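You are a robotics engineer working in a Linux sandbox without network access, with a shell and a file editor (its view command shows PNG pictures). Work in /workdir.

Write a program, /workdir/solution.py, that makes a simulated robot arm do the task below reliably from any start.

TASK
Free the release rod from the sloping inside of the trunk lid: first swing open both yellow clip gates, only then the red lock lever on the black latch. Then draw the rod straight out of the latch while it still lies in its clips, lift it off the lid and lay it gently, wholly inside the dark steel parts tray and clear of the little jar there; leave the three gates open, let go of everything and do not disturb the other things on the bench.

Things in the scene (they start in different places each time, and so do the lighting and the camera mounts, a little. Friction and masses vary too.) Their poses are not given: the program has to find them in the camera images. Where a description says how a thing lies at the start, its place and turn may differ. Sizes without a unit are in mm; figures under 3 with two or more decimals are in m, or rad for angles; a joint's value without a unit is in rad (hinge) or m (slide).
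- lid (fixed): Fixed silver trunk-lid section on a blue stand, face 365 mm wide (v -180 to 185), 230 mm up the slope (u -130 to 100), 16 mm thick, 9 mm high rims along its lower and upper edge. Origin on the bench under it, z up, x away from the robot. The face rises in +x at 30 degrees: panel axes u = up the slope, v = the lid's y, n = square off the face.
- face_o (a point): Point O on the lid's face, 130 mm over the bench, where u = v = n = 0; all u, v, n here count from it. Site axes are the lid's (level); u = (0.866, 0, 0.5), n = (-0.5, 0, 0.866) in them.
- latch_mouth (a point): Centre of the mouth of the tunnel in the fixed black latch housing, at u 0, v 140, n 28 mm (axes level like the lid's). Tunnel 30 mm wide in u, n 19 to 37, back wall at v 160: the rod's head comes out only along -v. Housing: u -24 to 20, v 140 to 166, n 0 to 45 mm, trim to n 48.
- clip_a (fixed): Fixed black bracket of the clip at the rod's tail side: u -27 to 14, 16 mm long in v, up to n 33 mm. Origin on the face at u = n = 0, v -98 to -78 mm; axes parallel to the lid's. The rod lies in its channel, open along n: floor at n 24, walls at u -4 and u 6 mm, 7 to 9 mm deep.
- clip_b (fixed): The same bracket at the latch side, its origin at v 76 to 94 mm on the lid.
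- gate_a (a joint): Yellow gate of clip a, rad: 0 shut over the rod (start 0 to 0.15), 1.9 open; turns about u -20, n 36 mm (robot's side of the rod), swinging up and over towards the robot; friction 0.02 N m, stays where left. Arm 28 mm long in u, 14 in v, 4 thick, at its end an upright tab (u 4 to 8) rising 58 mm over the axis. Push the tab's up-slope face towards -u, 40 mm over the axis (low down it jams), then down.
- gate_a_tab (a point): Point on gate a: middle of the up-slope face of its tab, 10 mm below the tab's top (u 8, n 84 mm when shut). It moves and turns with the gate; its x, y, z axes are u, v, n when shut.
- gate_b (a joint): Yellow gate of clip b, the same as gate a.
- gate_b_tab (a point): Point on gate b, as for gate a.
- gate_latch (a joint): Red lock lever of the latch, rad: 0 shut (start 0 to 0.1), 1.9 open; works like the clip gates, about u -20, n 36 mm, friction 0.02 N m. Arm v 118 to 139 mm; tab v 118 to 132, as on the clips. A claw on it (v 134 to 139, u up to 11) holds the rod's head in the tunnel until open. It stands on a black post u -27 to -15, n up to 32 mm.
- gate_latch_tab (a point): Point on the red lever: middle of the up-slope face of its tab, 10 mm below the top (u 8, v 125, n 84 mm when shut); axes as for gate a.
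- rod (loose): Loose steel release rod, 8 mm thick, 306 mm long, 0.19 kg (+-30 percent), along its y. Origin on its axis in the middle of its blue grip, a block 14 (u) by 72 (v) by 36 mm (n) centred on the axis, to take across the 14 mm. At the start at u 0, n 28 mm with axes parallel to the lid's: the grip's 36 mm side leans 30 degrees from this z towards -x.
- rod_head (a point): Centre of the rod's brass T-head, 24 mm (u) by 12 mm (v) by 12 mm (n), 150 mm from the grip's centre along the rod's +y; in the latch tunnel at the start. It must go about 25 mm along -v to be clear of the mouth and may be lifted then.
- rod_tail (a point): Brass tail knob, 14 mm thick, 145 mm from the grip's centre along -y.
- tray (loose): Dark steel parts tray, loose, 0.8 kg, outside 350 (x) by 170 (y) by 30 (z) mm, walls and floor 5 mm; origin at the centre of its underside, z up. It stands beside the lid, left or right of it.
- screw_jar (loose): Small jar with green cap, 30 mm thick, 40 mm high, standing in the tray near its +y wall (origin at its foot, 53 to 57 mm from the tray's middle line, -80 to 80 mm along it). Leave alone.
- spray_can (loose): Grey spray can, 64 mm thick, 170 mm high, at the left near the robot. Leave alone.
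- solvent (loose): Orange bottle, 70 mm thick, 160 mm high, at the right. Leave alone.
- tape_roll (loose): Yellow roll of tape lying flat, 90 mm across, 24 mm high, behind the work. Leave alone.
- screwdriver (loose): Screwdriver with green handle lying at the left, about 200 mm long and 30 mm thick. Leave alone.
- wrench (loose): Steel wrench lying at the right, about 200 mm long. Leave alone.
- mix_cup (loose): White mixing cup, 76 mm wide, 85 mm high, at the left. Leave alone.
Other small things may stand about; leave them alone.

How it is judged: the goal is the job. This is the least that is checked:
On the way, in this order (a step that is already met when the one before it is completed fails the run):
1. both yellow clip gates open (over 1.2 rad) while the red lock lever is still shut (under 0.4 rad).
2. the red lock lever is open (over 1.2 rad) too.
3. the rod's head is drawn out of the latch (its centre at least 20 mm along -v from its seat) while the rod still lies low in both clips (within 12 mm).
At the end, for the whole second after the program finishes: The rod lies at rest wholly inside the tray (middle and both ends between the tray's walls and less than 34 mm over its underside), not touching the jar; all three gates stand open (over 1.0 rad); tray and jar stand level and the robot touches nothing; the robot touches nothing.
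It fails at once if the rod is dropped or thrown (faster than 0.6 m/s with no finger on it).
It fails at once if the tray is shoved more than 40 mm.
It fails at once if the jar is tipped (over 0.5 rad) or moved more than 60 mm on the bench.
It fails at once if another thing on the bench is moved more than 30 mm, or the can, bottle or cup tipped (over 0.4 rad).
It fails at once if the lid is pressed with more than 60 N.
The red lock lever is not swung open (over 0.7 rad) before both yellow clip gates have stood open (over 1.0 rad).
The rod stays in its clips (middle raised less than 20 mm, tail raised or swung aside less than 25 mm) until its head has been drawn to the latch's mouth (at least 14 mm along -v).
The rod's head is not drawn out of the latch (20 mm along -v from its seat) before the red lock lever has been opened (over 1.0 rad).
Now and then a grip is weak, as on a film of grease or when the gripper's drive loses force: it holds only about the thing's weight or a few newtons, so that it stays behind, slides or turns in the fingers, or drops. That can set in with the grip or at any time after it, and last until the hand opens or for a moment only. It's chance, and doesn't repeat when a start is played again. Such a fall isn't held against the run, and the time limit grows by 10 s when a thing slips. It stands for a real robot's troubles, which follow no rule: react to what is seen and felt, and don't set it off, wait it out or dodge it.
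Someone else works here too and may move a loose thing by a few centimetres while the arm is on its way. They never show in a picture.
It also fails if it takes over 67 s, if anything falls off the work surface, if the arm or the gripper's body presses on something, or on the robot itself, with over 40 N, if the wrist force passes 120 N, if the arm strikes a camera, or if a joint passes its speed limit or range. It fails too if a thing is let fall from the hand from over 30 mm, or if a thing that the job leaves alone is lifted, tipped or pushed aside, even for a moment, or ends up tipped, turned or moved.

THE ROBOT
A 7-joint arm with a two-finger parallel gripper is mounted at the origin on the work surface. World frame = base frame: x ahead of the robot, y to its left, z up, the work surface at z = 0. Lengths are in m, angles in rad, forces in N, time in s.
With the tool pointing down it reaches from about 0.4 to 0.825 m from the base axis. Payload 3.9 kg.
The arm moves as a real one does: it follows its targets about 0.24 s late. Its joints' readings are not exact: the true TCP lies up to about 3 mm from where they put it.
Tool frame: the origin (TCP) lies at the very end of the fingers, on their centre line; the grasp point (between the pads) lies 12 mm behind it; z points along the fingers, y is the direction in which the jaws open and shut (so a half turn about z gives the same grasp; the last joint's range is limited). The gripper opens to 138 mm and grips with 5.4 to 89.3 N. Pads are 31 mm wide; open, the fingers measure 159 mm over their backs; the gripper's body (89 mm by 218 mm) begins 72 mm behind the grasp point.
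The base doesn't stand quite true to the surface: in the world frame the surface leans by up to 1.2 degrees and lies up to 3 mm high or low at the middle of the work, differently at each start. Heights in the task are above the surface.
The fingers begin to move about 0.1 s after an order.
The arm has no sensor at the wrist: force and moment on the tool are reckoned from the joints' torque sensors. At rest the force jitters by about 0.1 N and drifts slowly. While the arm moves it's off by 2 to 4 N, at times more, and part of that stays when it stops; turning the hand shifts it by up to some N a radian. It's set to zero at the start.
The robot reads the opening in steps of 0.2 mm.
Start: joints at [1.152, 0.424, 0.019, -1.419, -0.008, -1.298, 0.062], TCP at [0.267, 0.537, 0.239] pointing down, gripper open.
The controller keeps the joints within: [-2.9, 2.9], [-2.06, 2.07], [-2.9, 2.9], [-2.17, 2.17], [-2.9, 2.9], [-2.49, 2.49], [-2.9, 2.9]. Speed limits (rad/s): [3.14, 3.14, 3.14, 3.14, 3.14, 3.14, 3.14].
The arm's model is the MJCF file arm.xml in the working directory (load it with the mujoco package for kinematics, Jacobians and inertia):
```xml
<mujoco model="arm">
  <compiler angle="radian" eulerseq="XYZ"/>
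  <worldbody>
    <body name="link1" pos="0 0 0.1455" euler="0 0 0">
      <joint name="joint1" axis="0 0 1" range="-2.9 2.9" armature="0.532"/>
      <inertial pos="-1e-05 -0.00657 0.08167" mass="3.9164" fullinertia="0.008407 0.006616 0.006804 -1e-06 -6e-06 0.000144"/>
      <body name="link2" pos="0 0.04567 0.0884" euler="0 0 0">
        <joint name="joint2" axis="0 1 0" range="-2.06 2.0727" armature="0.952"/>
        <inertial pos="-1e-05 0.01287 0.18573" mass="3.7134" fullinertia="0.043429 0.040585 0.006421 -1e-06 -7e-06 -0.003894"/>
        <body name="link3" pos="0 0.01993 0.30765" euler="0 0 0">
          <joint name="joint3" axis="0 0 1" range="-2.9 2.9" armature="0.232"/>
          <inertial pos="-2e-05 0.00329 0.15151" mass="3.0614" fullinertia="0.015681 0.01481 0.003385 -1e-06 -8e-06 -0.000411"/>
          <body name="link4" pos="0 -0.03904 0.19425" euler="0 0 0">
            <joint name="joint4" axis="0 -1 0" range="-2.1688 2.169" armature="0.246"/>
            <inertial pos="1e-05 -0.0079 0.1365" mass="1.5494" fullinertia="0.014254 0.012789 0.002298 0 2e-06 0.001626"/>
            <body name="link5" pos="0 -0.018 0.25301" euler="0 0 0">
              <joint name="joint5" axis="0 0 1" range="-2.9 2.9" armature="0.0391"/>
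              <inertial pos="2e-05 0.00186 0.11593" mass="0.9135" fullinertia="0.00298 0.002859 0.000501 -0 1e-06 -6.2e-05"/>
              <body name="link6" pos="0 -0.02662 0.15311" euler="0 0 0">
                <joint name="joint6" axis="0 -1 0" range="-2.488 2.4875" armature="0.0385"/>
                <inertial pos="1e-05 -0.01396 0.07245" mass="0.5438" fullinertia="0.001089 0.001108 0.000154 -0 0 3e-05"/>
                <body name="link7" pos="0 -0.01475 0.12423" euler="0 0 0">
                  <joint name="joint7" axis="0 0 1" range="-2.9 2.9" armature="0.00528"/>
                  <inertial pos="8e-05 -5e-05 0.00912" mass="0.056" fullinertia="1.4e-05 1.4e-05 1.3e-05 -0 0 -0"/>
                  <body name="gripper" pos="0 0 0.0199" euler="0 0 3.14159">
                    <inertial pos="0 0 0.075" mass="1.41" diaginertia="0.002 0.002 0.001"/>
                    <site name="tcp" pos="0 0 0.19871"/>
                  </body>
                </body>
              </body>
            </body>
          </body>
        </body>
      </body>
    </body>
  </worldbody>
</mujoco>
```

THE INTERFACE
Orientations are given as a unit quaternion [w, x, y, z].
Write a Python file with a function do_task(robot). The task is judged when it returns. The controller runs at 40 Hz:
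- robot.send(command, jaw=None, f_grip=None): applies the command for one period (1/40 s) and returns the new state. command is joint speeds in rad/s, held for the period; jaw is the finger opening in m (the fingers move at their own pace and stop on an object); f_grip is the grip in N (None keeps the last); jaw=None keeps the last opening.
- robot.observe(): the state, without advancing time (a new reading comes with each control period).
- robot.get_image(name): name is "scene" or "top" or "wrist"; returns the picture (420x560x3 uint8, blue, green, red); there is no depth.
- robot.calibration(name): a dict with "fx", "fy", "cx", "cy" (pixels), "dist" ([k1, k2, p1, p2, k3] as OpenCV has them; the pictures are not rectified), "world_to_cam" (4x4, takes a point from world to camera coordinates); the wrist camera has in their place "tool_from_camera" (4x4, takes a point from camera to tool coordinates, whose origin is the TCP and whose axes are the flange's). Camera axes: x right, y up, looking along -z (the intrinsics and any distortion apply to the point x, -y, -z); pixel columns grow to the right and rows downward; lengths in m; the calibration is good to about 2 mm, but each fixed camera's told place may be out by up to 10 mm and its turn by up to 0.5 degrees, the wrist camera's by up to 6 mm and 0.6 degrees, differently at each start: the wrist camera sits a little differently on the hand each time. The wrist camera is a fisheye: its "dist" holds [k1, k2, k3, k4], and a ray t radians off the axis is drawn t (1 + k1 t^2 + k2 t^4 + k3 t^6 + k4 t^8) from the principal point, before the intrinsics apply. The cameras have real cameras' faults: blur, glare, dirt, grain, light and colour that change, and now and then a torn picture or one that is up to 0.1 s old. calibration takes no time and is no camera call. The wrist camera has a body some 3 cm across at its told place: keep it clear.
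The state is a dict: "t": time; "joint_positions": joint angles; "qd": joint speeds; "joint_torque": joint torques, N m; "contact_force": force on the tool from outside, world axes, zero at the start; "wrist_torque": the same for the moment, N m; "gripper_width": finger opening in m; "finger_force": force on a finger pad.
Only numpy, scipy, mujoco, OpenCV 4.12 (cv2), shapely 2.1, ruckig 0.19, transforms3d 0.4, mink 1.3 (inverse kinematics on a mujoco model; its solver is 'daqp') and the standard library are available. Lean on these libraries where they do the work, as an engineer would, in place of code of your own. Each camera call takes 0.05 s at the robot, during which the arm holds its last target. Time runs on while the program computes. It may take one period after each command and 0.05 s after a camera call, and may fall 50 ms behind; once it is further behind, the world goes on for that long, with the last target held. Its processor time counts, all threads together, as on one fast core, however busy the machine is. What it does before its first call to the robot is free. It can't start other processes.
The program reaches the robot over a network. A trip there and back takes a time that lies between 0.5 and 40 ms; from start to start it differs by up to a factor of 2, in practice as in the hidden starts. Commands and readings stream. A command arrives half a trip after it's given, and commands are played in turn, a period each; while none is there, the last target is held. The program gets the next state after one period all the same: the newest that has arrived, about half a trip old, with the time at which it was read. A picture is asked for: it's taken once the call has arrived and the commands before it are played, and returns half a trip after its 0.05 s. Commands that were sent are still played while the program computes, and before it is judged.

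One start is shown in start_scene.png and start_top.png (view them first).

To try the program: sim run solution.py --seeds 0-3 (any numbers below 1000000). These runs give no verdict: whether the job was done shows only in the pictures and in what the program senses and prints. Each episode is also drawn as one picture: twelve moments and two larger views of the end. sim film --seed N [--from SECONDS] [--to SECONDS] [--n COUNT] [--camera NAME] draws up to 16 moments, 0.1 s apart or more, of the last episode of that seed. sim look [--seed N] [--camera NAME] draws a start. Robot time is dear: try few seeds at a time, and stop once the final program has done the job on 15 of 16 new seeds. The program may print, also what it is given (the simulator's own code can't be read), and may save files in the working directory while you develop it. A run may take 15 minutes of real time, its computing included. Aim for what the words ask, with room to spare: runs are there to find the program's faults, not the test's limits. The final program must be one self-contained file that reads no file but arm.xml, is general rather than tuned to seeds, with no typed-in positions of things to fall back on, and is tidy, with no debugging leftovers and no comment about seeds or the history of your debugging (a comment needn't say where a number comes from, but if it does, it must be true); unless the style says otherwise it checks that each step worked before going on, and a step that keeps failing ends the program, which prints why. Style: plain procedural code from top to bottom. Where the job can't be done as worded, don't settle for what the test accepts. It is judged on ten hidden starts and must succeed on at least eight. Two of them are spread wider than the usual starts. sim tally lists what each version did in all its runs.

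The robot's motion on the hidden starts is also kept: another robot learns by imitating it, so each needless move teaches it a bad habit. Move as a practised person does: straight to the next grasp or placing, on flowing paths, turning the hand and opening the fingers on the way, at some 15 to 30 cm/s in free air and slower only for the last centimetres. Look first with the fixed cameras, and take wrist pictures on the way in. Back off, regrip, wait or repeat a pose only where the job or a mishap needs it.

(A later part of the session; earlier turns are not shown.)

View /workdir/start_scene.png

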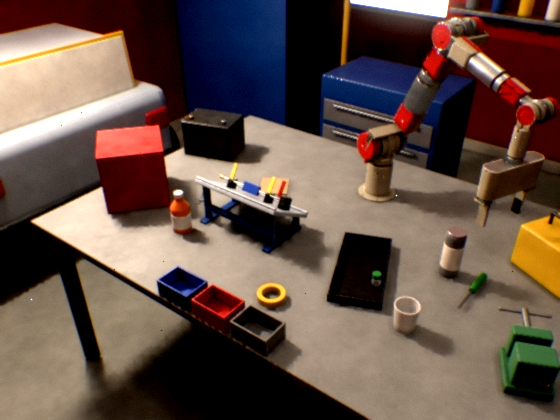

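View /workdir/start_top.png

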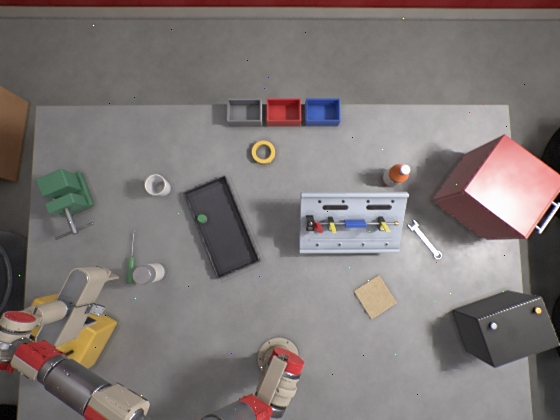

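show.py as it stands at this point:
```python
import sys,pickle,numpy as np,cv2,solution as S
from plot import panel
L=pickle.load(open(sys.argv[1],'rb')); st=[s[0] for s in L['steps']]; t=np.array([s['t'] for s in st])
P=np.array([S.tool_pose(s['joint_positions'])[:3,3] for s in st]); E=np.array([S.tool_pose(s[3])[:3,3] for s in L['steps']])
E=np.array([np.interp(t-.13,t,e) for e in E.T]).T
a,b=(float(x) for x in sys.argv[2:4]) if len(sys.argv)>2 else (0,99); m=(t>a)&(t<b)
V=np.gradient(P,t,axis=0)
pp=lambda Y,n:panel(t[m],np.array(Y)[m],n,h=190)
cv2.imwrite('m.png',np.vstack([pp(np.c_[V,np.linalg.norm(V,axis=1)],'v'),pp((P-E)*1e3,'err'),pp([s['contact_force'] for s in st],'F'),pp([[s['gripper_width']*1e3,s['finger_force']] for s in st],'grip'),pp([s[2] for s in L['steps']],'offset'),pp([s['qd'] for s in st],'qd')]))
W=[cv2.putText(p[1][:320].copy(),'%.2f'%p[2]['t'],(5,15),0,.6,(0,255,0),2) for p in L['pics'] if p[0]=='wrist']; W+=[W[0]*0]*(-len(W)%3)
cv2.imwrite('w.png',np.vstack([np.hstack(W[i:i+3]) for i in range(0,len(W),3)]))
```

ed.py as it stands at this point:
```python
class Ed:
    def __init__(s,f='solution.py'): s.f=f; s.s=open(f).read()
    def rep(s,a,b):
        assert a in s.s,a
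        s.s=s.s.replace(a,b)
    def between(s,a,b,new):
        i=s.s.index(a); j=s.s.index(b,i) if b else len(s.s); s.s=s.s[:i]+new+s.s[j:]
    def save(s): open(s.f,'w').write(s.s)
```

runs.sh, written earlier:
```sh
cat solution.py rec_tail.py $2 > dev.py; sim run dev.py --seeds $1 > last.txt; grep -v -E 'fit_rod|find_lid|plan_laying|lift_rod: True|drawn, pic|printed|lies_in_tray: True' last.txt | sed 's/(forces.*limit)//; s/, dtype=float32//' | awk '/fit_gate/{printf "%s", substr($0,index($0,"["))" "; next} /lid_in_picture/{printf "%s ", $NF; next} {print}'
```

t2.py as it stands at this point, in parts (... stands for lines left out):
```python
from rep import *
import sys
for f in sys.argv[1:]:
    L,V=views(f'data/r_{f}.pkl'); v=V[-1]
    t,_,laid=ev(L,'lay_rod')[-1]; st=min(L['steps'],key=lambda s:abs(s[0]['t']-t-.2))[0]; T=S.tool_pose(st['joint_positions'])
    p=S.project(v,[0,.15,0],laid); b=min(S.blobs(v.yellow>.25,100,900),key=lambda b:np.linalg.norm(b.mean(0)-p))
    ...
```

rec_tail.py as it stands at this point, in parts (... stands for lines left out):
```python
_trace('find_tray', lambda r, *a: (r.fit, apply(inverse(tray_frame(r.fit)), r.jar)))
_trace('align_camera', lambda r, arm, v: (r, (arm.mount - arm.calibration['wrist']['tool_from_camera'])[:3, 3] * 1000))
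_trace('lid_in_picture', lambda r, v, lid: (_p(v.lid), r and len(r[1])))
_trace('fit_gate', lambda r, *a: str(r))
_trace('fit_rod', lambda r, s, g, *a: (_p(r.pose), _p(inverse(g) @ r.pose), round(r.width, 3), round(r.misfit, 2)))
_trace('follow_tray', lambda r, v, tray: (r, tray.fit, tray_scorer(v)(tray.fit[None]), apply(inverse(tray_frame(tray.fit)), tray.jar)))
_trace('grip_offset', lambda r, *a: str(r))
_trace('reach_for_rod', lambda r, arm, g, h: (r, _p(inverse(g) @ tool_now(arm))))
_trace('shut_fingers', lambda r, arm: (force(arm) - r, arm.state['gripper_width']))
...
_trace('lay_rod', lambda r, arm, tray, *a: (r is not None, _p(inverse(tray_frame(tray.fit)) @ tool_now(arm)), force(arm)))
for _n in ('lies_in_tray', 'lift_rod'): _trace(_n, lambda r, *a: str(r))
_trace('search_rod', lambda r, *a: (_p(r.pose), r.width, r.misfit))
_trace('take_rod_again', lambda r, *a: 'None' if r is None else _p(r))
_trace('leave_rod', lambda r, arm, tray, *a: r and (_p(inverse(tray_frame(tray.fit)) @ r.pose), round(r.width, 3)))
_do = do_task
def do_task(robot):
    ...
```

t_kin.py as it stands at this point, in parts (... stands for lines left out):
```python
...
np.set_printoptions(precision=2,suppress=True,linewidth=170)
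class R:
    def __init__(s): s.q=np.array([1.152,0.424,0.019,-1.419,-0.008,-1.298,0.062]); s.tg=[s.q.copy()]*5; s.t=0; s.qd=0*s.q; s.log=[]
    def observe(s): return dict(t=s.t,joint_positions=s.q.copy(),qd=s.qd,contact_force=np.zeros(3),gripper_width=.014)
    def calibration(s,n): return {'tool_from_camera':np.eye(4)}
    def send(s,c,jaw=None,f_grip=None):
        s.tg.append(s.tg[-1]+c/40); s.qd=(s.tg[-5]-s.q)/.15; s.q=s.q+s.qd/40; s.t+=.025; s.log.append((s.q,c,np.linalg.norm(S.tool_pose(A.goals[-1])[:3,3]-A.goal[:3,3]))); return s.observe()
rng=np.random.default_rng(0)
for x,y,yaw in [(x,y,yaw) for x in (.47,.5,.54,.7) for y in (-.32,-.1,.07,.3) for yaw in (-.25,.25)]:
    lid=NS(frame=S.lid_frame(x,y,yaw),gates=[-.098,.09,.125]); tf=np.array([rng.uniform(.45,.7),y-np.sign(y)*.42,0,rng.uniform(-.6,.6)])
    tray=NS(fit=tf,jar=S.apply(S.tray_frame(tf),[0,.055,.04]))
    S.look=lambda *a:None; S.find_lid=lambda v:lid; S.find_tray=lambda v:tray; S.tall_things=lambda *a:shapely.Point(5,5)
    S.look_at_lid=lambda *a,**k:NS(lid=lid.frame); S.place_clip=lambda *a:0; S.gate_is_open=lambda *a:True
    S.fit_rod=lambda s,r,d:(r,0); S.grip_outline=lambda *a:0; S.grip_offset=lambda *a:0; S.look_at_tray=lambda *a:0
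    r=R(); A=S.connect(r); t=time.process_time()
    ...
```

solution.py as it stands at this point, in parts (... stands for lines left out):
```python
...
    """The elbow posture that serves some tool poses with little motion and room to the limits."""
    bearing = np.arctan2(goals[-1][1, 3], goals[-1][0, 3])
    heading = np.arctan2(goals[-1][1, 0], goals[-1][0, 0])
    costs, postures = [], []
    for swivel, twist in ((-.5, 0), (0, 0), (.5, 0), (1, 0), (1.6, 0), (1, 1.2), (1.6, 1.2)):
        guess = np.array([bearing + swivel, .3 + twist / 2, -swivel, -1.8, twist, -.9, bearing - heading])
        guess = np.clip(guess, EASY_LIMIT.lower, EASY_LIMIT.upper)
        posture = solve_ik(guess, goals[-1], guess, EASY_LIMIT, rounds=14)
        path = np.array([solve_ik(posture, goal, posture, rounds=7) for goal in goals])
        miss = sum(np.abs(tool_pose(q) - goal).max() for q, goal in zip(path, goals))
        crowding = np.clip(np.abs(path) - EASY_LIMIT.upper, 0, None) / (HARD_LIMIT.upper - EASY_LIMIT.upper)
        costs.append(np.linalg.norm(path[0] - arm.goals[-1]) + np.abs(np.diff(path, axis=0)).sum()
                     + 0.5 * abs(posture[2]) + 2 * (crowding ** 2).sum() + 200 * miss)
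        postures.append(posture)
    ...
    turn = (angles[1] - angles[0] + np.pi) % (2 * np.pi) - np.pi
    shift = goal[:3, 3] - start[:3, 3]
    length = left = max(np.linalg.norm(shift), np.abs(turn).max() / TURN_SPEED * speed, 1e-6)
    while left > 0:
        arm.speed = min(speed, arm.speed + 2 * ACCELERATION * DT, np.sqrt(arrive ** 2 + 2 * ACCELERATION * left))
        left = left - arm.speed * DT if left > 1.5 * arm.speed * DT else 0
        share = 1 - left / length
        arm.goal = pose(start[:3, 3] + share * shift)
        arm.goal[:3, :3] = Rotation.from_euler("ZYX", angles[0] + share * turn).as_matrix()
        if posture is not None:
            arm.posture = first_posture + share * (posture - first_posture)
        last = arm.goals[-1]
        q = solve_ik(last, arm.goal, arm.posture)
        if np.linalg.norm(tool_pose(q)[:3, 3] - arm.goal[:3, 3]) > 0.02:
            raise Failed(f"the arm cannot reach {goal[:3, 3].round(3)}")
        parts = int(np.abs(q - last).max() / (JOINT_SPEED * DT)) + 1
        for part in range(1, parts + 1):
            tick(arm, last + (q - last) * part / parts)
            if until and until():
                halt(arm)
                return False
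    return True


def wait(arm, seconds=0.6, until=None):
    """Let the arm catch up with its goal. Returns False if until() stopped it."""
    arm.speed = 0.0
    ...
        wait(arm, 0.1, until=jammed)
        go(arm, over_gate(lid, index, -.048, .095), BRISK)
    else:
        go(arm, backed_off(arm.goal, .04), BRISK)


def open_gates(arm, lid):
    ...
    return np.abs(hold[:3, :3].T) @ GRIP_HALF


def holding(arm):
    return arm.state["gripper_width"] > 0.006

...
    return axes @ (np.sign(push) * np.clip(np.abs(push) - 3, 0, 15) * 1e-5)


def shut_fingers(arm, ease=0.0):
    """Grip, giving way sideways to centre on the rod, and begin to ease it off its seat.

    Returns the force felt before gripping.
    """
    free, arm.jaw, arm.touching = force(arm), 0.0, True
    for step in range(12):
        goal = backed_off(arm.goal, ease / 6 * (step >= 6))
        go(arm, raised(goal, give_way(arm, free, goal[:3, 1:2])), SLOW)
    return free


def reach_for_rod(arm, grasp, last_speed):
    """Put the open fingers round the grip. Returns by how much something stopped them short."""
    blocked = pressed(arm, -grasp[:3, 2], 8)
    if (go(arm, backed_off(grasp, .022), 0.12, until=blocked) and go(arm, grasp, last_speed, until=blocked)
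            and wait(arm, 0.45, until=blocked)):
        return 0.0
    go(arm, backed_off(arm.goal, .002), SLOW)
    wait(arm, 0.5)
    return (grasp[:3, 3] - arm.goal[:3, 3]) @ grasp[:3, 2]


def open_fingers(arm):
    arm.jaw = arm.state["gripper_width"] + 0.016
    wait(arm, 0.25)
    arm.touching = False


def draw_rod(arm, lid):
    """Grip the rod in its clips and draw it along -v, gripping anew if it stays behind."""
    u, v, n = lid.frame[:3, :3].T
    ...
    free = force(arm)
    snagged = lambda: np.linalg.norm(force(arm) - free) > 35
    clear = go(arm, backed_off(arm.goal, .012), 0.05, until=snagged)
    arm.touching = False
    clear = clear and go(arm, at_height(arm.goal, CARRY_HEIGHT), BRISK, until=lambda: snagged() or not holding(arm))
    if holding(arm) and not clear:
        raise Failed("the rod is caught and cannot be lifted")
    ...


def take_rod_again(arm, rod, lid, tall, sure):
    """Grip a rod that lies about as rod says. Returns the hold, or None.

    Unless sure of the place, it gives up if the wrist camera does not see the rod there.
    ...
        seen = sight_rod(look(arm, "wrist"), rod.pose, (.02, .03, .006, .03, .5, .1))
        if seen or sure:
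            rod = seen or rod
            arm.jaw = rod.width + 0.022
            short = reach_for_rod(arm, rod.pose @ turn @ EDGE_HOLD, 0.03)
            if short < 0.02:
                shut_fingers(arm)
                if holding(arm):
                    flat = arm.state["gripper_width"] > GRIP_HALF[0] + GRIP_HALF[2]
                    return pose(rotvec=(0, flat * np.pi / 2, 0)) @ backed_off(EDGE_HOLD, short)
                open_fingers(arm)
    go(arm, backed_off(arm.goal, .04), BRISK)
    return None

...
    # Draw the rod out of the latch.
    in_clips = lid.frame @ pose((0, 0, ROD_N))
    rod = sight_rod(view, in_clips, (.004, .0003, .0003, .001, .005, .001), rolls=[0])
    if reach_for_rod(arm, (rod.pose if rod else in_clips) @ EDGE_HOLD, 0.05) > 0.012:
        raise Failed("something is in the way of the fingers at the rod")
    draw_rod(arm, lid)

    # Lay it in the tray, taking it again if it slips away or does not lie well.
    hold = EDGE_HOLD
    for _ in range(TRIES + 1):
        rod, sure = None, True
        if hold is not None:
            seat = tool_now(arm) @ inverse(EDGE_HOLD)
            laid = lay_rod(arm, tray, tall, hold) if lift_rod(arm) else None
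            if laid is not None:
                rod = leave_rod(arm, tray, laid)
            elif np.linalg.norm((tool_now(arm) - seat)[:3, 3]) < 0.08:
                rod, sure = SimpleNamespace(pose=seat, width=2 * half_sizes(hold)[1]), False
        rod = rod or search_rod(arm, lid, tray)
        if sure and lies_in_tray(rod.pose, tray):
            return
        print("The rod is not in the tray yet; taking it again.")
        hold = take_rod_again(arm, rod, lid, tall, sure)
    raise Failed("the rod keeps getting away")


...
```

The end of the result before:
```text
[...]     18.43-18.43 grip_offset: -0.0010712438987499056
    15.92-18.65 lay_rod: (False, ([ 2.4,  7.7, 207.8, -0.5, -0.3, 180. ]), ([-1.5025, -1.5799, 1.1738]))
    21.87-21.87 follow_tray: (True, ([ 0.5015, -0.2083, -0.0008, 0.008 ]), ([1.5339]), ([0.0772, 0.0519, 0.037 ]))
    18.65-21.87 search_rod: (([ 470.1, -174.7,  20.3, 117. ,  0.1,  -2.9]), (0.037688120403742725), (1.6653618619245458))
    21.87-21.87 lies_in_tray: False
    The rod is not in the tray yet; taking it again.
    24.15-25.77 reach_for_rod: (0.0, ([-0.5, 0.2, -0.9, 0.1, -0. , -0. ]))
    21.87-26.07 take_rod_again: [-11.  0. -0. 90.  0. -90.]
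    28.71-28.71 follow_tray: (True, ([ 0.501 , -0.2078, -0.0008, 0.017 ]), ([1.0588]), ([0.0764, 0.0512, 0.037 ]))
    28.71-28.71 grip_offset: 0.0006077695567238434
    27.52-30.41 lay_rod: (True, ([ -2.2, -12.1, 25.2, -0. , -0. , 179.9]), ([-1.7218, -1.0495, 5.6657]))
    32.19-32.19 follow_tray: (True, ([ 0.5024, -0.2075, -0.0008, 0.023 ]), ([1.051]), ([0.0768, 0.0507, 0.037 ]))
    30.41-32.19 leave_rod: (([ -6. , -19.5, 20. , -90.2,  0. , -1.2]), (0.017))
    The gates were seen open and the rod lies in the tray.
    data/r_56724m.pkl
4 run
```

```bash
cd /workdir; python show.py data/r_91061m.pkl 15 33; cp m.png m0.png; python - <<'E'
import pickle,cv2,numpy as np
W=[]
for f in ('56724m','91061m','62130m'):
    L=pickle.load(open(f'data/r_{f}.pkl','rb')); W+=[cv2.putText(p[1][:320,60:500].copy(),f"{f} {p[2]['t']:.1f}",(5,15),0,.6,(0,255,0),2) for p in L['pics'][-4:]]
cv2.imwrite('w.png',np.vstack([np.hstack(W[i:i+4]) for i in range(0,len(W),4)]))
E
```

View /workdir/m0.png

View /workdir/w.png

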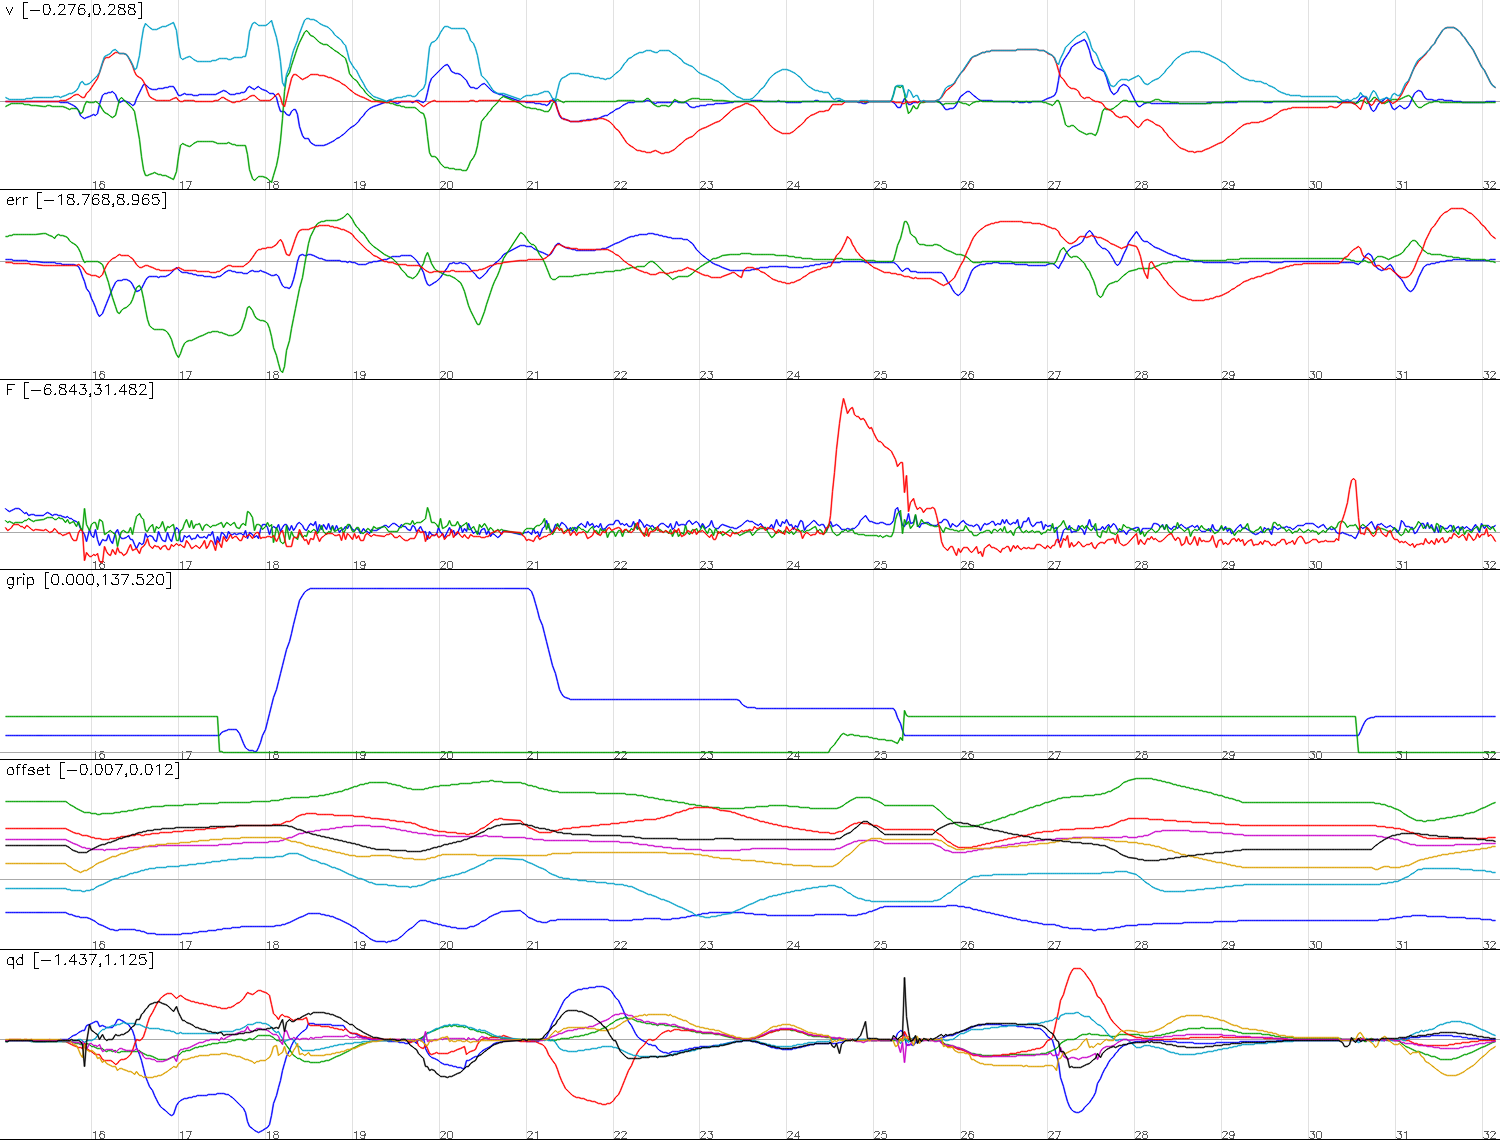

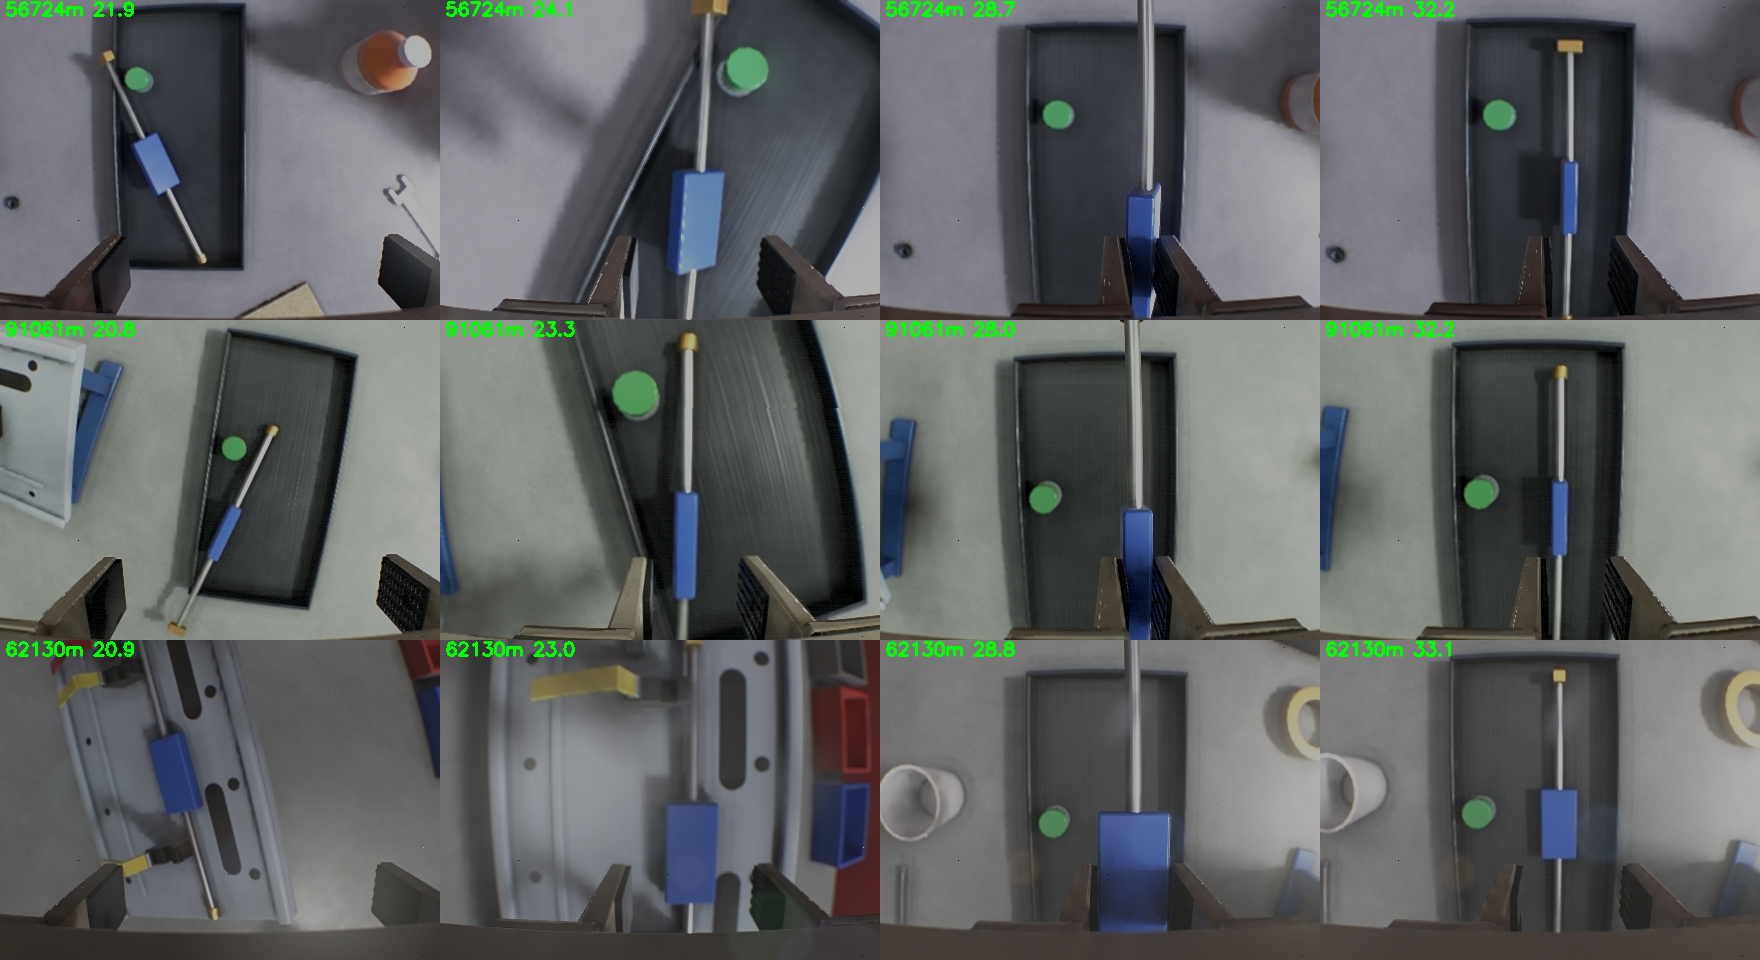

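```bash
cd /workdir; python - <<'E'
from ed import Ed
e=Ed(); rep,between=e.rep,e.between
between("    while left > 0:\n        arm.speed","def wait(",'''    while left > 0:
        arm.speed = min(speed, arm.speed + 2 * ACCELERATION * DT, np.sqrt(arrive ** 2 + 2 * ACCELERATION * left))
        step = arm.speed * DT if left > 1.5 * arm.speed * DT else left
        share = 1 - (left - step) / length
        arm.goal = pose(start[:3, 3] + share * shift)
        arm.goal[:3, :3] = Rotation.from_euler("ZYX", angles[0] + share * turn).as_matrix()
        if posture is not None:
            arm.posture = first_posture + share * (posture - first_posture)
        last = arm.goals[-1]
        q = solve_ik(last, arm.goal, arm.posture)
        if np.linalg.norm(tool_pose(q)[:3, 3] - arm.goal[:3, 3]) > 0.02:
            raise Failed(f"the arm cannot reach {goal[:3, 3].round(3)}")
        allowed = min(1.0, JOINT_SPEED * DT / max(np.abs(q - last).max(), 1e-9))
        left -= max(allowed, 0.1) * step
        tick(arm, last + allowed * (q - last))
        if until and until():
            halt(arm)
            return False
    return True


''')
rep("-2.4, 2.4","-2.2, 2.2")
rep('''    costs, postures = [], []
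    for swivel, twist in ((-.5, 0), (0, 0), (.5, 0), (1, 0), (1.6, 0), (1, 1.2), (1.6, 1.2)):
        guess = np.array([bearing + swivel, .3 + twist / 2, -swivel, -1.8, twist, -.9, bearing - heading])
''','''    now = arm.goals[-1]
    guesses = [[bearing + swivel, .3 + twist / 2, -swivel, -1.8, twist, -.9, bearing - heading]
               for swivel, twist in ((-.5, 0), (0, 0), (.5, 0), (1, 0), (1.6, 0), (1, 1.2), (1.6, 1.2))]
    costs, postures = [], []
    for guess in [now, *guesses]:
''')
rep("path[0] - arm.goals[-1]","path[0] - now")
between("def shut_fingers","def open_fingers",'''def shut_fingers(arm, ease=0.0):
    """Close softly, then grip, giving way sideways to centre on the rod and easing it off its seat.

    Returns the force felt before gripping.
    """
    free, arm.touching = force(arm), True
    while arm.state["finger_force"] < 2 and holding(arm) and arm.jaw > 0:
        arm.jaw = max(arm.jaw - 0.07 * DT, 0.0)
        tick(arm)
    arm.jaw = 0.0
    for _ in range(6):
        goal = backed_off(arm.goal, ease / 6)
        go(arm, raised(goal, give_way(arm, free, goal[:3, 1:2])), SLOW)
    return free


def reach_for_rod(arm, grasp, speed):
    """Put the open fingers round the grip. Returns by how much something stopped them short."""
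    blocked, relieved = pressed(arm, -grasp[:3, 2], 8), pressed(arm, -grasp[:3, 2], 4)
    if go(arm, backed_off(grasp, .022), 2.4 * speed, until=blocked) and go(arm, grasp, speed, until=blocked):
        arm.jaw -= 0.010
        if wait(arm, 0.4, until=blocked):
            return 0.0
    arm.touching = True
    go(arm, backed_off(arm.goal, .01), 0.008, until=lambda: not relieved())
    wait(arm, 0.3)
    return (grasp[:3, 3] - tool_now(arm)[:3, 3]) @ grasp[:3, 2]


''')
rep("blocked, relieved = pressed","blocked, touching = pressed"); rep("not relieved()","not touching()")
rep('''                if holding(arm):
                    flat = arm.state["gripper_width"] > GRIP_HALF[0] + GRIP_HALF[2]
                    return pose(rotvec=(0, flat * np.pi / 2, 0)) @ backed_off(EDGE_HOLD, short)
                open_fingers(arm)
''','''                if holding(arm):
                    return short
                arm.jaw = rod.width + 0.022
''')
rep("    go(arm, backed_off(arm.goal, .04), BRISK)\n    return None","    arm.touching = False\n    go(arm, backed_off(arm.goal, .04), BRISK)\n    return None")
rep("Grip a rod that lies about as rod says. Returns the hold, or None.","Grip a rod that lies about as rod says. Returns by how much the grip is shallow, or None.")
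rep("arm.jaw = rod.width + 0.022\n            short","arm.jaw = rod.width + 0.024\n            short")
rep("def holding(arm):",'''def hold_as_felt(arm, short):
    """The hold, across the grip's 14 mm or its 36 mm as the fingers' opening tells."""
    flat = arm.state["gripper_width"] > GRIP_HALF[0] + GRIP_HALF[2]
    return pose(rotvec=(0, flat * np.pi / 2, 0)) @ backed_off(EDGE_HOLD, short)


def holding(arm):''')
rep('''    if reach_for_rod(arm, (rod.pose if rod else in_clips) @ EDGE_HOLD, 0.05) > 0.012:''','''    short = reach_for_rod(arm, (rod.pose if rod else in_clips) @ EDGE_HOLD, 0.05)
    if short > 0.012:''')
between("    hold = EDGE_HOLD\n","    raise Failed(\"the rod keeps",'''    for _ in range(TRIES + 1):
        rod, sure = None, True
        if short is not None:
            seat = SimpleNamespace(pose=tool_now(arm) @ inverse(EDGE_HOLD), width=arm.state["gripper_width"])
            laid = lay_rod(arm, tray, tall, hold_as_felt(arm, short)) if lift_rod(arm) else None
            if laid is not None:
                rod = leave_rod(arm, tray, laid)
            elif np.linalg.norm((tool_now(arm) - seat.pose)[:3, 3]) < 0.08:
                rod, sure = seat, False
        rod = rod or search_rod(arm, lid, tray)
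        if sure and lies_in_tray(rod.pose, tray):
            return
        print("The rod is not in the tray yet; taking it again.")
        short = take_rod_again(arm, rod, lid, tall, sure)
''')
e.save()
r=Ed('rec_tail.py'); r.rep("lambda r, *a: 'None' if r is None else _p(r))\n","lambda r, *a: str(r))\n"); r.save()
E
cat > t_kin2.py <<'E'
s=open('t_kin.py').read()
s=s.replace("gripper_width=.014","gripper_width=.014,finger_force=30").replace("S.tall_things=lambda *a:shapely.Point(5,5)","S.find_bottle=lambda *a:shapely.Point(5,5).buffer(.01)")
s=s.replace("S.look_at_lid=lambda *a,**k:NS(lid=lid.frame)","S.measure_lid=S.glance_at_lid=lambda *a,**k:NS(lid=lid.frame); S.sight_rod=lambda v,g,*a,**k:NS(pose=g); S.lies_in_tray=lambda *a:True")
s=s.replace("y-np.sign(y)*.42","(y-np.sign(y)*.42)").replace("(.47,.5,.54,.7)","(.47,.51,.72)")
exec(s)
E
python t_kin2.py; sed -i "s/|shut_fingers|/|/; s/|find_tray|align_cam|/|align_cam|grip_offset|/" runs.sh;  bash runs.sh 200-207
```

```text
0.47 -0.32 -0.25 T 25.0 cpu/step 0.4ms err 3.6 margin 0.1 v 1.7 travel 24.9 [-0.59  0.03 -0.08 -2.04  0.31 -0.68 -2.2 ]
0.47 -0.32 0.25 T 26.0 cpu/step 0.4ms err 2.3 margin 0.04 v 1.69 travel 39.5 [-1.91  0.04  1.16 -2.02  0.43 -0.91 -2.81]
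0.47 -0.1 -0.25 T 24.3 cpu/step 0.4ms err 8.0 margin 0.04 v 1.69 travel 28.3 [ 1.2   0.69 -1.75 -2.07  1.03 -0.93 -2.3 ]
0.47 -0.1 0.25 T 25.3 cpu/step 0.4ms err 4.0 margin 0.04 v 1.69 travel 37.0 [ 0.96  0.11 -1.36 -2.05  0.62 -0.74 -2.59]
0.47 0.07 -0.25 T 23.3 cpu/step 0.4ms err 7.9 margin 0.04 v 1.6 travel 24.2 [ 1.53  0.95 -1.8  -2.06  1.11 -0.98 -1.96]
0.47 0.07 0.25 T 23.8 cpu/step 0.4ms err 1.5 margin 0.04 v 1.62 travel 29.4 [ 1.51  0.47 -1.62 -2.12  0.98 -0.72 -2.47]
0.47 0.3 -0.25 T 22.5 cpu/step 0.4ms err 0.0 margin 0.11 v 1.04 travel 18.0 [ 1.33  0.31 -0.43 -1.96 -0.53 -0.76 -0.03]
0.47 0.3 0.25 T 22.8 cpu/step 0.4ms err 0.0 margin 0.1 v 1.21 travel 21.7 [ 1.65  0.38 -0.99 -2.02  0.15 -0.44 -1.17]
0.51 -0.32 -0.25 T 24.9 cpu/step 0.4ms err 2.8 margin 0.13 v 1.71 travel 23.4 [-0.75  0.05  0.2  -2.01  0.19 -0.68 -2.  ]
0.51 -0.32 0.25 T 25.2 cpu/step 0.4ms err 2.7 margin 0.04 v 1.67 travel 31.9 [-1.75  0.08  1.15 -2.    0.29 -0.87 -2.59]
0.51 -0.1 -0.25 T 24.1 cpu/step 0.4ms err 5.0 margin 0.11 v 1.71 travel 26.2 [ 1.13  0.64 -1.62 -2.01  0.98 -0.85 -2.22]
0.51 -0.1 0.25 T 24.5 cpu/step 0.4ms err 3.9 margin 0.04 v 1.69 travel 27.8 [-0.12 -0.01 -0.27 -2.07  0.46 -0.71 -2.51]
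0.51 0.07 -0.25 T 23.2 cpu/step 0.4ms err 0.0 margin 0.1 v 1.38 travel 23.9 [ 1.55  0.72 -1.58 -2.    0.82 -0.74 -1.67]
0.51 0.07 0.25 T 23.4 cpu/step 0.4ms err 0.0 margin 0.08 v 1.44 travel 26.8 [ 1.43  0.39 -1.49 -2.05  0.83 -0.68 -2.34]
0.51 0.3 -0.25 T 22.5 cpu/step 0.4ms err 0.0 margin 0.23 v 1.04 travel 17.7 [ 1.52  0.49 -0.81 -1.82 -0.16 -0.71 -0.4 ]
0.51 0.3 0.25 T 22.7 cpu/step 0.4ms err 0.0 margin 0.11 v 1.12 travel 18.6 [ 1.23  0.22 -0.53 -2.03 -0.28 -0.48 -0.86]
0.72 -0.32 -0.25 T 24.9 cpu/step 0.4ms err 0.0 margin 0.19 v 1.28 travel 20.7 [-0.57  0.41  0.37 -1.59 -0.19 -0.84 -1.47]
0.72 -0.32 0.25 T 25.2 cpu/step 0.4ms err 1.4 margin 0.36 v 1.71 travel 24.3 [-0.94  0.43  0.66 -1.58 -0.07 -0.93 -2.15]
0.72 -0.1 -0.25 T 24.1 cpu/step 0.4ms err 0.0 margin 0.38 v 1.3 travel 17.9 [ 0.01  0.3   0.01 -1.74 -0.19 -0.66 -1.18]
0.72 -0.1 0.25 T 24.5 cpu/step 0.4ms err 2.4 margin 0.38 v 1.73 travel 22.7 [-0.64  0.27  0.53 -1.77  0.09 -0.69 -2.03]
0.72 0.07 -0.25 T 23.5 cpu/step 0.4ms err 0.0 margin 0.42 v 0.74 travel 17.1 [ 0.54  0.37 -0.3  -1.71 -0.24 -0.65 -0.87]
0.72 0.07 0.25 T 23.8 cpu/step 0.4ms err 0.0 margin 0.34 v 1.42 travel 18.7 [-0.19  0.24  0.37 -1.82 -0.06 -0.59 -1.64]
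0.72 0.3 -0.25 T 23.0 cpu/step 0.4ms err 0.0 margin 0.4 v 1.01 travel 16.6 [ 0.99  0.65 -0.55 -1.41 -0.08 -0.8  -0.68]
0.72 0.3 0.25 T 23.2 cpu/step 0.4ms err 0.0 margin 0.28 v 1.09 travel 15.9 [ 0.61  0.42 -0.13 -1.62 -0.12 -0.6  -1.24]
seed 200: ran (25.79 s, 0.15 s of it while the program computed)
  peaks : {'wrist_N': 10.65, 'joint_speed': 0.51}
     0.07- 0.07 find_tray: (([ 0.6063, 0.1083, 0.  , -0.132 ]), ([0.0012, 0.058 , 0.037 ]))
6) [-0.09 0.15] 6) [-0.094 1.9 ]      6.98- 6.98 fit_gate: None 4) [0.09 1.9 ] 5) [0.125 1.8 ]     14.12-15.39 reach_for_rod: (0.0, ([ 2.6, -1. , -1.5, -0.2, 0.2, 0.1]))
    15.39-15.94 shut_fingers: (([ 1.566 , 0.2138, -1.0249]), 0.01392)
    15.39-16.95 draw_rod: (([ 0.9, -28.6, 19.6, 89.9,  0.1, 180. ]), ([ 4.4726, 1.517 , -1.0811]))
    20.21-20.21 follow_tray: (True, ([ 0.6134, 0.1192, 0.0039, -0.107 ]), ([0.9416]), ([-0.0004, 0.0567, 0.037 ]))
    17.65-22.63 lay_rod: (True, ([ 0.1, -5.3, 12.9, -0. , -0. , 171.4]), ([-1.7292, 1.4771, 3.7193]))
    24.43-24.43 follow_tray: (True, ([ 0.6109, 0.1172, 0.0039, -0.113 ]), ([0.997]), ([-0.0008, 0.0567, 0.037 ]))
    22.63-24.43 leave_rod: (([ -0.4, -6.3, 13.8, -89.2,  0. , -0.9]), (0.017))
    The gates were seen open and the rod lies in the tray.
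    data/r_54348.pkl
seed 201: ran (26.71 s, 0.22 s of it while the program computed)
  peaks : {'wrist_N': 10.86, 'joint_speed': 0.57}
     0.07- 0.07 find_tray: (([0.5921, 0.3083, 0.  , 0.099 ]), ([-0.04 , 0.058, 0.037]))
6) [-0.086 0.  ] 6) [-0.09 1.9 ] [0.076 0.  ] None) [0.076 1.9 ] 5) [0.125 1.9 ]     14.24-15.54 reach_for_rod: (0.0, ([-0.5, -0.7, -2.3, 0.1, -0. , 0. ]))
    15.54-16.09 shut_fingers: (([3.1167, 0.659 , 0.4091]), 0.01392)
    15.54-17.38 draw_rod: (([ 0.7, -27.2, 17.7, 90.1,  0.1, 179.9]), ([9.7478, 4.8924, 2.9325]))
    21.23-21.23 follow_tray: (True, ([ 0.5921, 0.3045, -0.003 , 0.087 ]), ([1.161]), ([-0.0474, 0.0555, 0.037 ]))
    18.12-23.55 lay_rod: (True, ([ -0.6, -16.2, 15.4, -0. , -0.1, 179.9]), ([1.5971, 1.2482, 3.8541]))
    25.35-25.35 follow_tray: (True, ([ 0.5909, 0.3045, -0.003 , 0.096 ]), ([1.1996]), ([-0.045 , 0.0561, 0.037 ]))
    23.55-25.35 leave_rod: (([ -0. , -18. , 23.5, -91.6, -0. , -0.5]), (0.014))
    The gates were seen open and the rod lies in the tray.
    data/r_55963.pkl
seed 202: ran (26.53 s, 0.53 s of it while the program computed)
  peaks : {'wrist_N': 18.86, 'joint_speed': 0.58}
     0.07- 0.07 find_tray: (([ 0.4955, 0.1853, 0.  , -0.034 ]), ([0.0704, 0.0568, 0.037 ]))
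6) [-0.092 0.  ] 6) [-0.092 1.8 ] [0.08 0. ] None) [0.08 1.8 ] 6) [0.125 1.9 ]     14.49-15.79 reach_for_rod: (0.0, ([-0. , -0. , -2.2, 0.1, 0. , 0. ]))
    15.79-16.34 shut_fingers: (([1.091 , 0.163 , 0.9615]), 0.01392)
    15.79-17.43 draw_rod: (([ 0.1, -28.2, 18.4, 89.9,  0.3, 179.9]), ([8.5931, 3.5659, 2.3248]))
    20.91-20.91 follow_tray: (True, ([ 0.4937, 0.1865, -0.0025, -0.016 ]), ([1.043]), ([0.0679, 0.0576, 0.037 ]))
    18.18-23.33 lay_rod: (True, ([ -1.4, -14.7, 12.9,  0.1, -0. , 180. ]), ([-0.7087, 0.614 , 5.599 ]))
    25.17-25.17 follow_tray: (True, ([ 0.4896, 0.1848, -0.0025, -0.01 ]), ([1.0797]), ([0.07 , 0.0572, 0.037 ]))
    23.33-25.17 leave_rod: (([ 0.1, -15.5, 16.8, -90.6, -0. , -0.6]), (0.015))
    The gates were seen open and the rod lies in the tray.
    data/r_67132.pkl
seed 203: ran (26.92 s, 0.18 s of it while the program computed)
  peaks : {'wrist_N': 17.06, 'joint_speed': 0.58}
     0.06- 0.06 find_tray: (([0.4501, 0.2753, 0.  , 0.369 ]), ([0.0351, 0.0576, 0.037 ]))
6) [-0.094 0.15 ] 6) [-0.094 1.9 ] [0.09 0. ] 4) [0.09 1.9 ] 5) [0.125 1.9 ]     14.14-15.42 reach_for_rod: (0.0, ([-0.1, -0.5, -2.5, -0. , 0. , 0.1]))
    15.42-15.97 shut_fingers: (([-1.4163, 0.1444, 0.1192]), 0.01392)
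    15.42-17.48 draw_rod: (([  0.7, -27.5,  18.6,  90.3,  -0.3, -179.9]), ([ 6.004 , 1.3248, -0.5607]))
    21.07-21.07 follow_tray: (True, ([0.4514, 0.2597, 0.0004, 0.375 ]), ([0.8856]), ([0.0383, 0.0578, 0.037 ]))
    18.21-23.75 lay_rod: (True, ([ -0.7, -16.8,  8.4, -0. , -0. , 179.9]), ([-2.6388, 1.1403, 5.3894]))
    25.57-25.57 follow_tray: (True, ([0.4471, 0.2573, 0.0004, 0.375 ]), ([0.9331]), ([0.04 , 0.0571, 0.037 ]))
    23.75-25.57 leave_rod: (([ 4.9, -16.8, 15.2, -90.7, -0. , -0.5]), (0.015))
    The gates were seen open and the rod lies in the tray.
    data/r_68102.pkl
seed 204: ran (25.53 s, 0.34 s of it while the program computed)
  peaks : {'wrist_N': 17.07, 'joint_speed': 0.51}
     0.07- 0.07 find_tray: (([0.488 , 0.1387, 0.  , 0.111 ]), ([0.0095, 0.0551, 0.037 ]))
6) [-0.09 0.15] 6) [-0.09 1.8 ] [0.078 0.  ] None) [0.078 1.9 ] 5) [0.125 1.8 ]     14.22-15.49 reach_for_rod: (0.0, ([ 4.3, 0.1, -1.4, -0.3, 0.3, 0. ]))
    15.49-16.04 shut_fingers: (([ 0.6337, -1.5518, -0.0185]), 0.01392)
    15.49-17.05 draw_rod: (([  0.7, -29.7,  19.7,  89.9,  0.2, -180. ]), ([ 2.1744, 0.357 , -0.5412]))
    20.15-20.15 follow_tray: (True, ([0.4819, 0.148 , 0.0013, 0.12 ]), ([1.0361]), ([0.005, 0.053, 0.037]))
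    17.75-22.38 lay_rod: (True, ([ -4. , -13.6, 16.9, -0. ,  0.1, 165.6]), ([-1.6478, 0.8319, 6.4364]))
    24.18-24.18 follow_tray: (True, ([0.4794, 0.1467, 0.0013, 0.114 ]), ([1.1552]), ([0.0059, 0.0529, 0.037 ]))
    22.38-24.18 leave_rod: (([ -0.3, -16. , 26.8, -90.7, -0. , -0.6]), (0.015))
    The gates were seen open and the rod lies in the tray.
    data/r_03502.pkl
seed 205: ran (26.02 s, 0.2 s of it while the program computed)
  peaks : {'wrist_N': 15.79, 'joint_speed': 0.59}
     0.07- 0.07 find_tray: (([0.5182, 0.2986, 0.  , 0.289 ]), ([0.0235, 0.0581, 0.037 ]))
6) [-0.08 0. ] 6) [-0.08 1.6 ] [0.09 0. ] 4) [0.09 1.8 ] 5) [0.125 1.8 ]     13.97-15.27 reach_for_rod: (0.0, ([ 0.6, 0.4, -1.8, -0.1, 0. , -0. ]))
    15.27-15.82 shut_fingers: (([-1.7974, 0.7135, -0.0212]), 0.01392)
    15.27-16.86 draw_rod: (([ -0.7, -31.1, 19.1, 90.2,  0.1, 179.8]), ([ 0.0758, 0.3996, -0.1219]))
    20.34-20.34 follow_tray: (True, ([0.5176, 0.2949, 0.0047, 0.295 ]), ([1.0231]), ([0.0227, 0.0583, 0.037 ]))
    17.58-22.84 lay_rod: (True, ([ -6.2, -21.7, 10.4,  0.1,  0.2, 179.8]), ([-1.3507, -1.0767, 7.1312]))
    24.65-24.65 follow_tray: (True, ([0.5125, 0.293 , 0.0047, 0.299 ]), ([1.0619]), ([0.0251, 0.0577, 0.037 ]))
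    22.84-24.65 leave_rod: (([ 2.6, -22.3, 19.3, -91.6, -0. , -0.1]), (0.014))
    The gates were seen open and the rod lies in the tray.
    data/r_14536.pkl
seed 206: ran (25.92 s, 0.23 s of it while the program computed)
  peaks : {'wrist_N': 13.14, 'joint_speed': 0.49}
     0.07- 0.07 find_tray: (([0.5407, 0.2912, 0.  , 0.591 ]), ([-0.0102, 0.0532, 0.037 ]))
6) [-0.082 0.15 ] 6) [-0.082 1.7 ] [0.076 0.15 ] None) [0.076 1.9 ] 5) [0.125 1.8 ]     14.05-15.32 reach_for_rod: (0.0, ([ 0.7, -1.7, -1.7, -0. , 0.1, 0.1]))
    15.32-15.88 shut_fingers: (([-1.6378, -0.3499, -0.4031]), 0.01392)
    15.32-16.83 draw_rod: (([ -0.4, -30.3,  19.7,  89.8,  0.3, -180. ]), ([-1.0239, 2.6813, -4.0517]))
    20.11-20.11 follow_tray: (True, ([0.5464, 0.2901, 0.0024, 0.616 ]), ([0.9917]), ([-0.0092, 0.0565, 0.037 ]))
    17.56-22.73 lay_rod: (True, ([ -2.9, -21.9,  8.8,  0.1,  0.2, 179.9]), ([0.3709, 0.4157, 6.0972]))
    24.56-24.56 follow_tray: (True, ([0.5423, 0.2876, 0.0024, 0.616 ]), ([1.0098]), ([-0.0082, 0.0559, 0.037 ]))
    22.73-24.56 leave_rod: (([ 1.2, -22.6, 18.4, -90.1, -0. , -0.1]), (0.015))
    The gates were seen open and the rod lies in the tray.
    data/r_78306.pkl
seed 207: ran (25.82 s, 0.17 s of it while the program computed)
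  peaks : {'wrist_N': 11.36, 'joint_speed': 0.51}
     0.06- 0.06 find_tray: (([0.6449, 0.2056, 0.  , 0.175 ]), ([-0.0551, 0.0572, 0.037 ]))
6) [-0.088 0.15 ] 6) [-0.088 1.7 ] [0.084 0.  ] 4) [0.084 1.8 ] 5) [0.125 1.8 ]     13.93-15.22 reach_for_rod: (0.0, ([ 0.3, -1. , -2.2, -0. , 0. , 0.1]))
    15.22-15.78 shut_fingers: (([ 2.9921, -1.4664, 1.5036]), 0.01392)
    15.22-17.06 draw_rod: (([  0.3, -27.1,  19.3,  90.3,  -0.2, -179.9]), ([ 2.7705, 1.8219, -0.8348]))
    20.18-20.18 follow_tray: (True, ([0.6556, 0.2082, 0.0038, 0.154 ]), ([1.0869]), ([-0.0605, 0.0548, 0.037 ]))
    17.76-22.68 lay_rod: (True, ([ -0.2, -10.4, 12. ,  0.1, -0. , 179.9]), ([-1.5514, -2.1787, 3.959 ]))
    24.47-24.47 follow_tray: (True, ([0.6531, 0.2067, 0.0038, 0.17 ]), ([1.0607]), ([-0.0573, 0.0565, 0.037 ]))
    22.68-24.47 leave_rod: (([ 2. , -9.4, 20.8, -91.7, -0. , -0.6]), (0.015))
    The gates were seen open and the rod lies in the tray.
    data/r_54578.pkl
8 run
```

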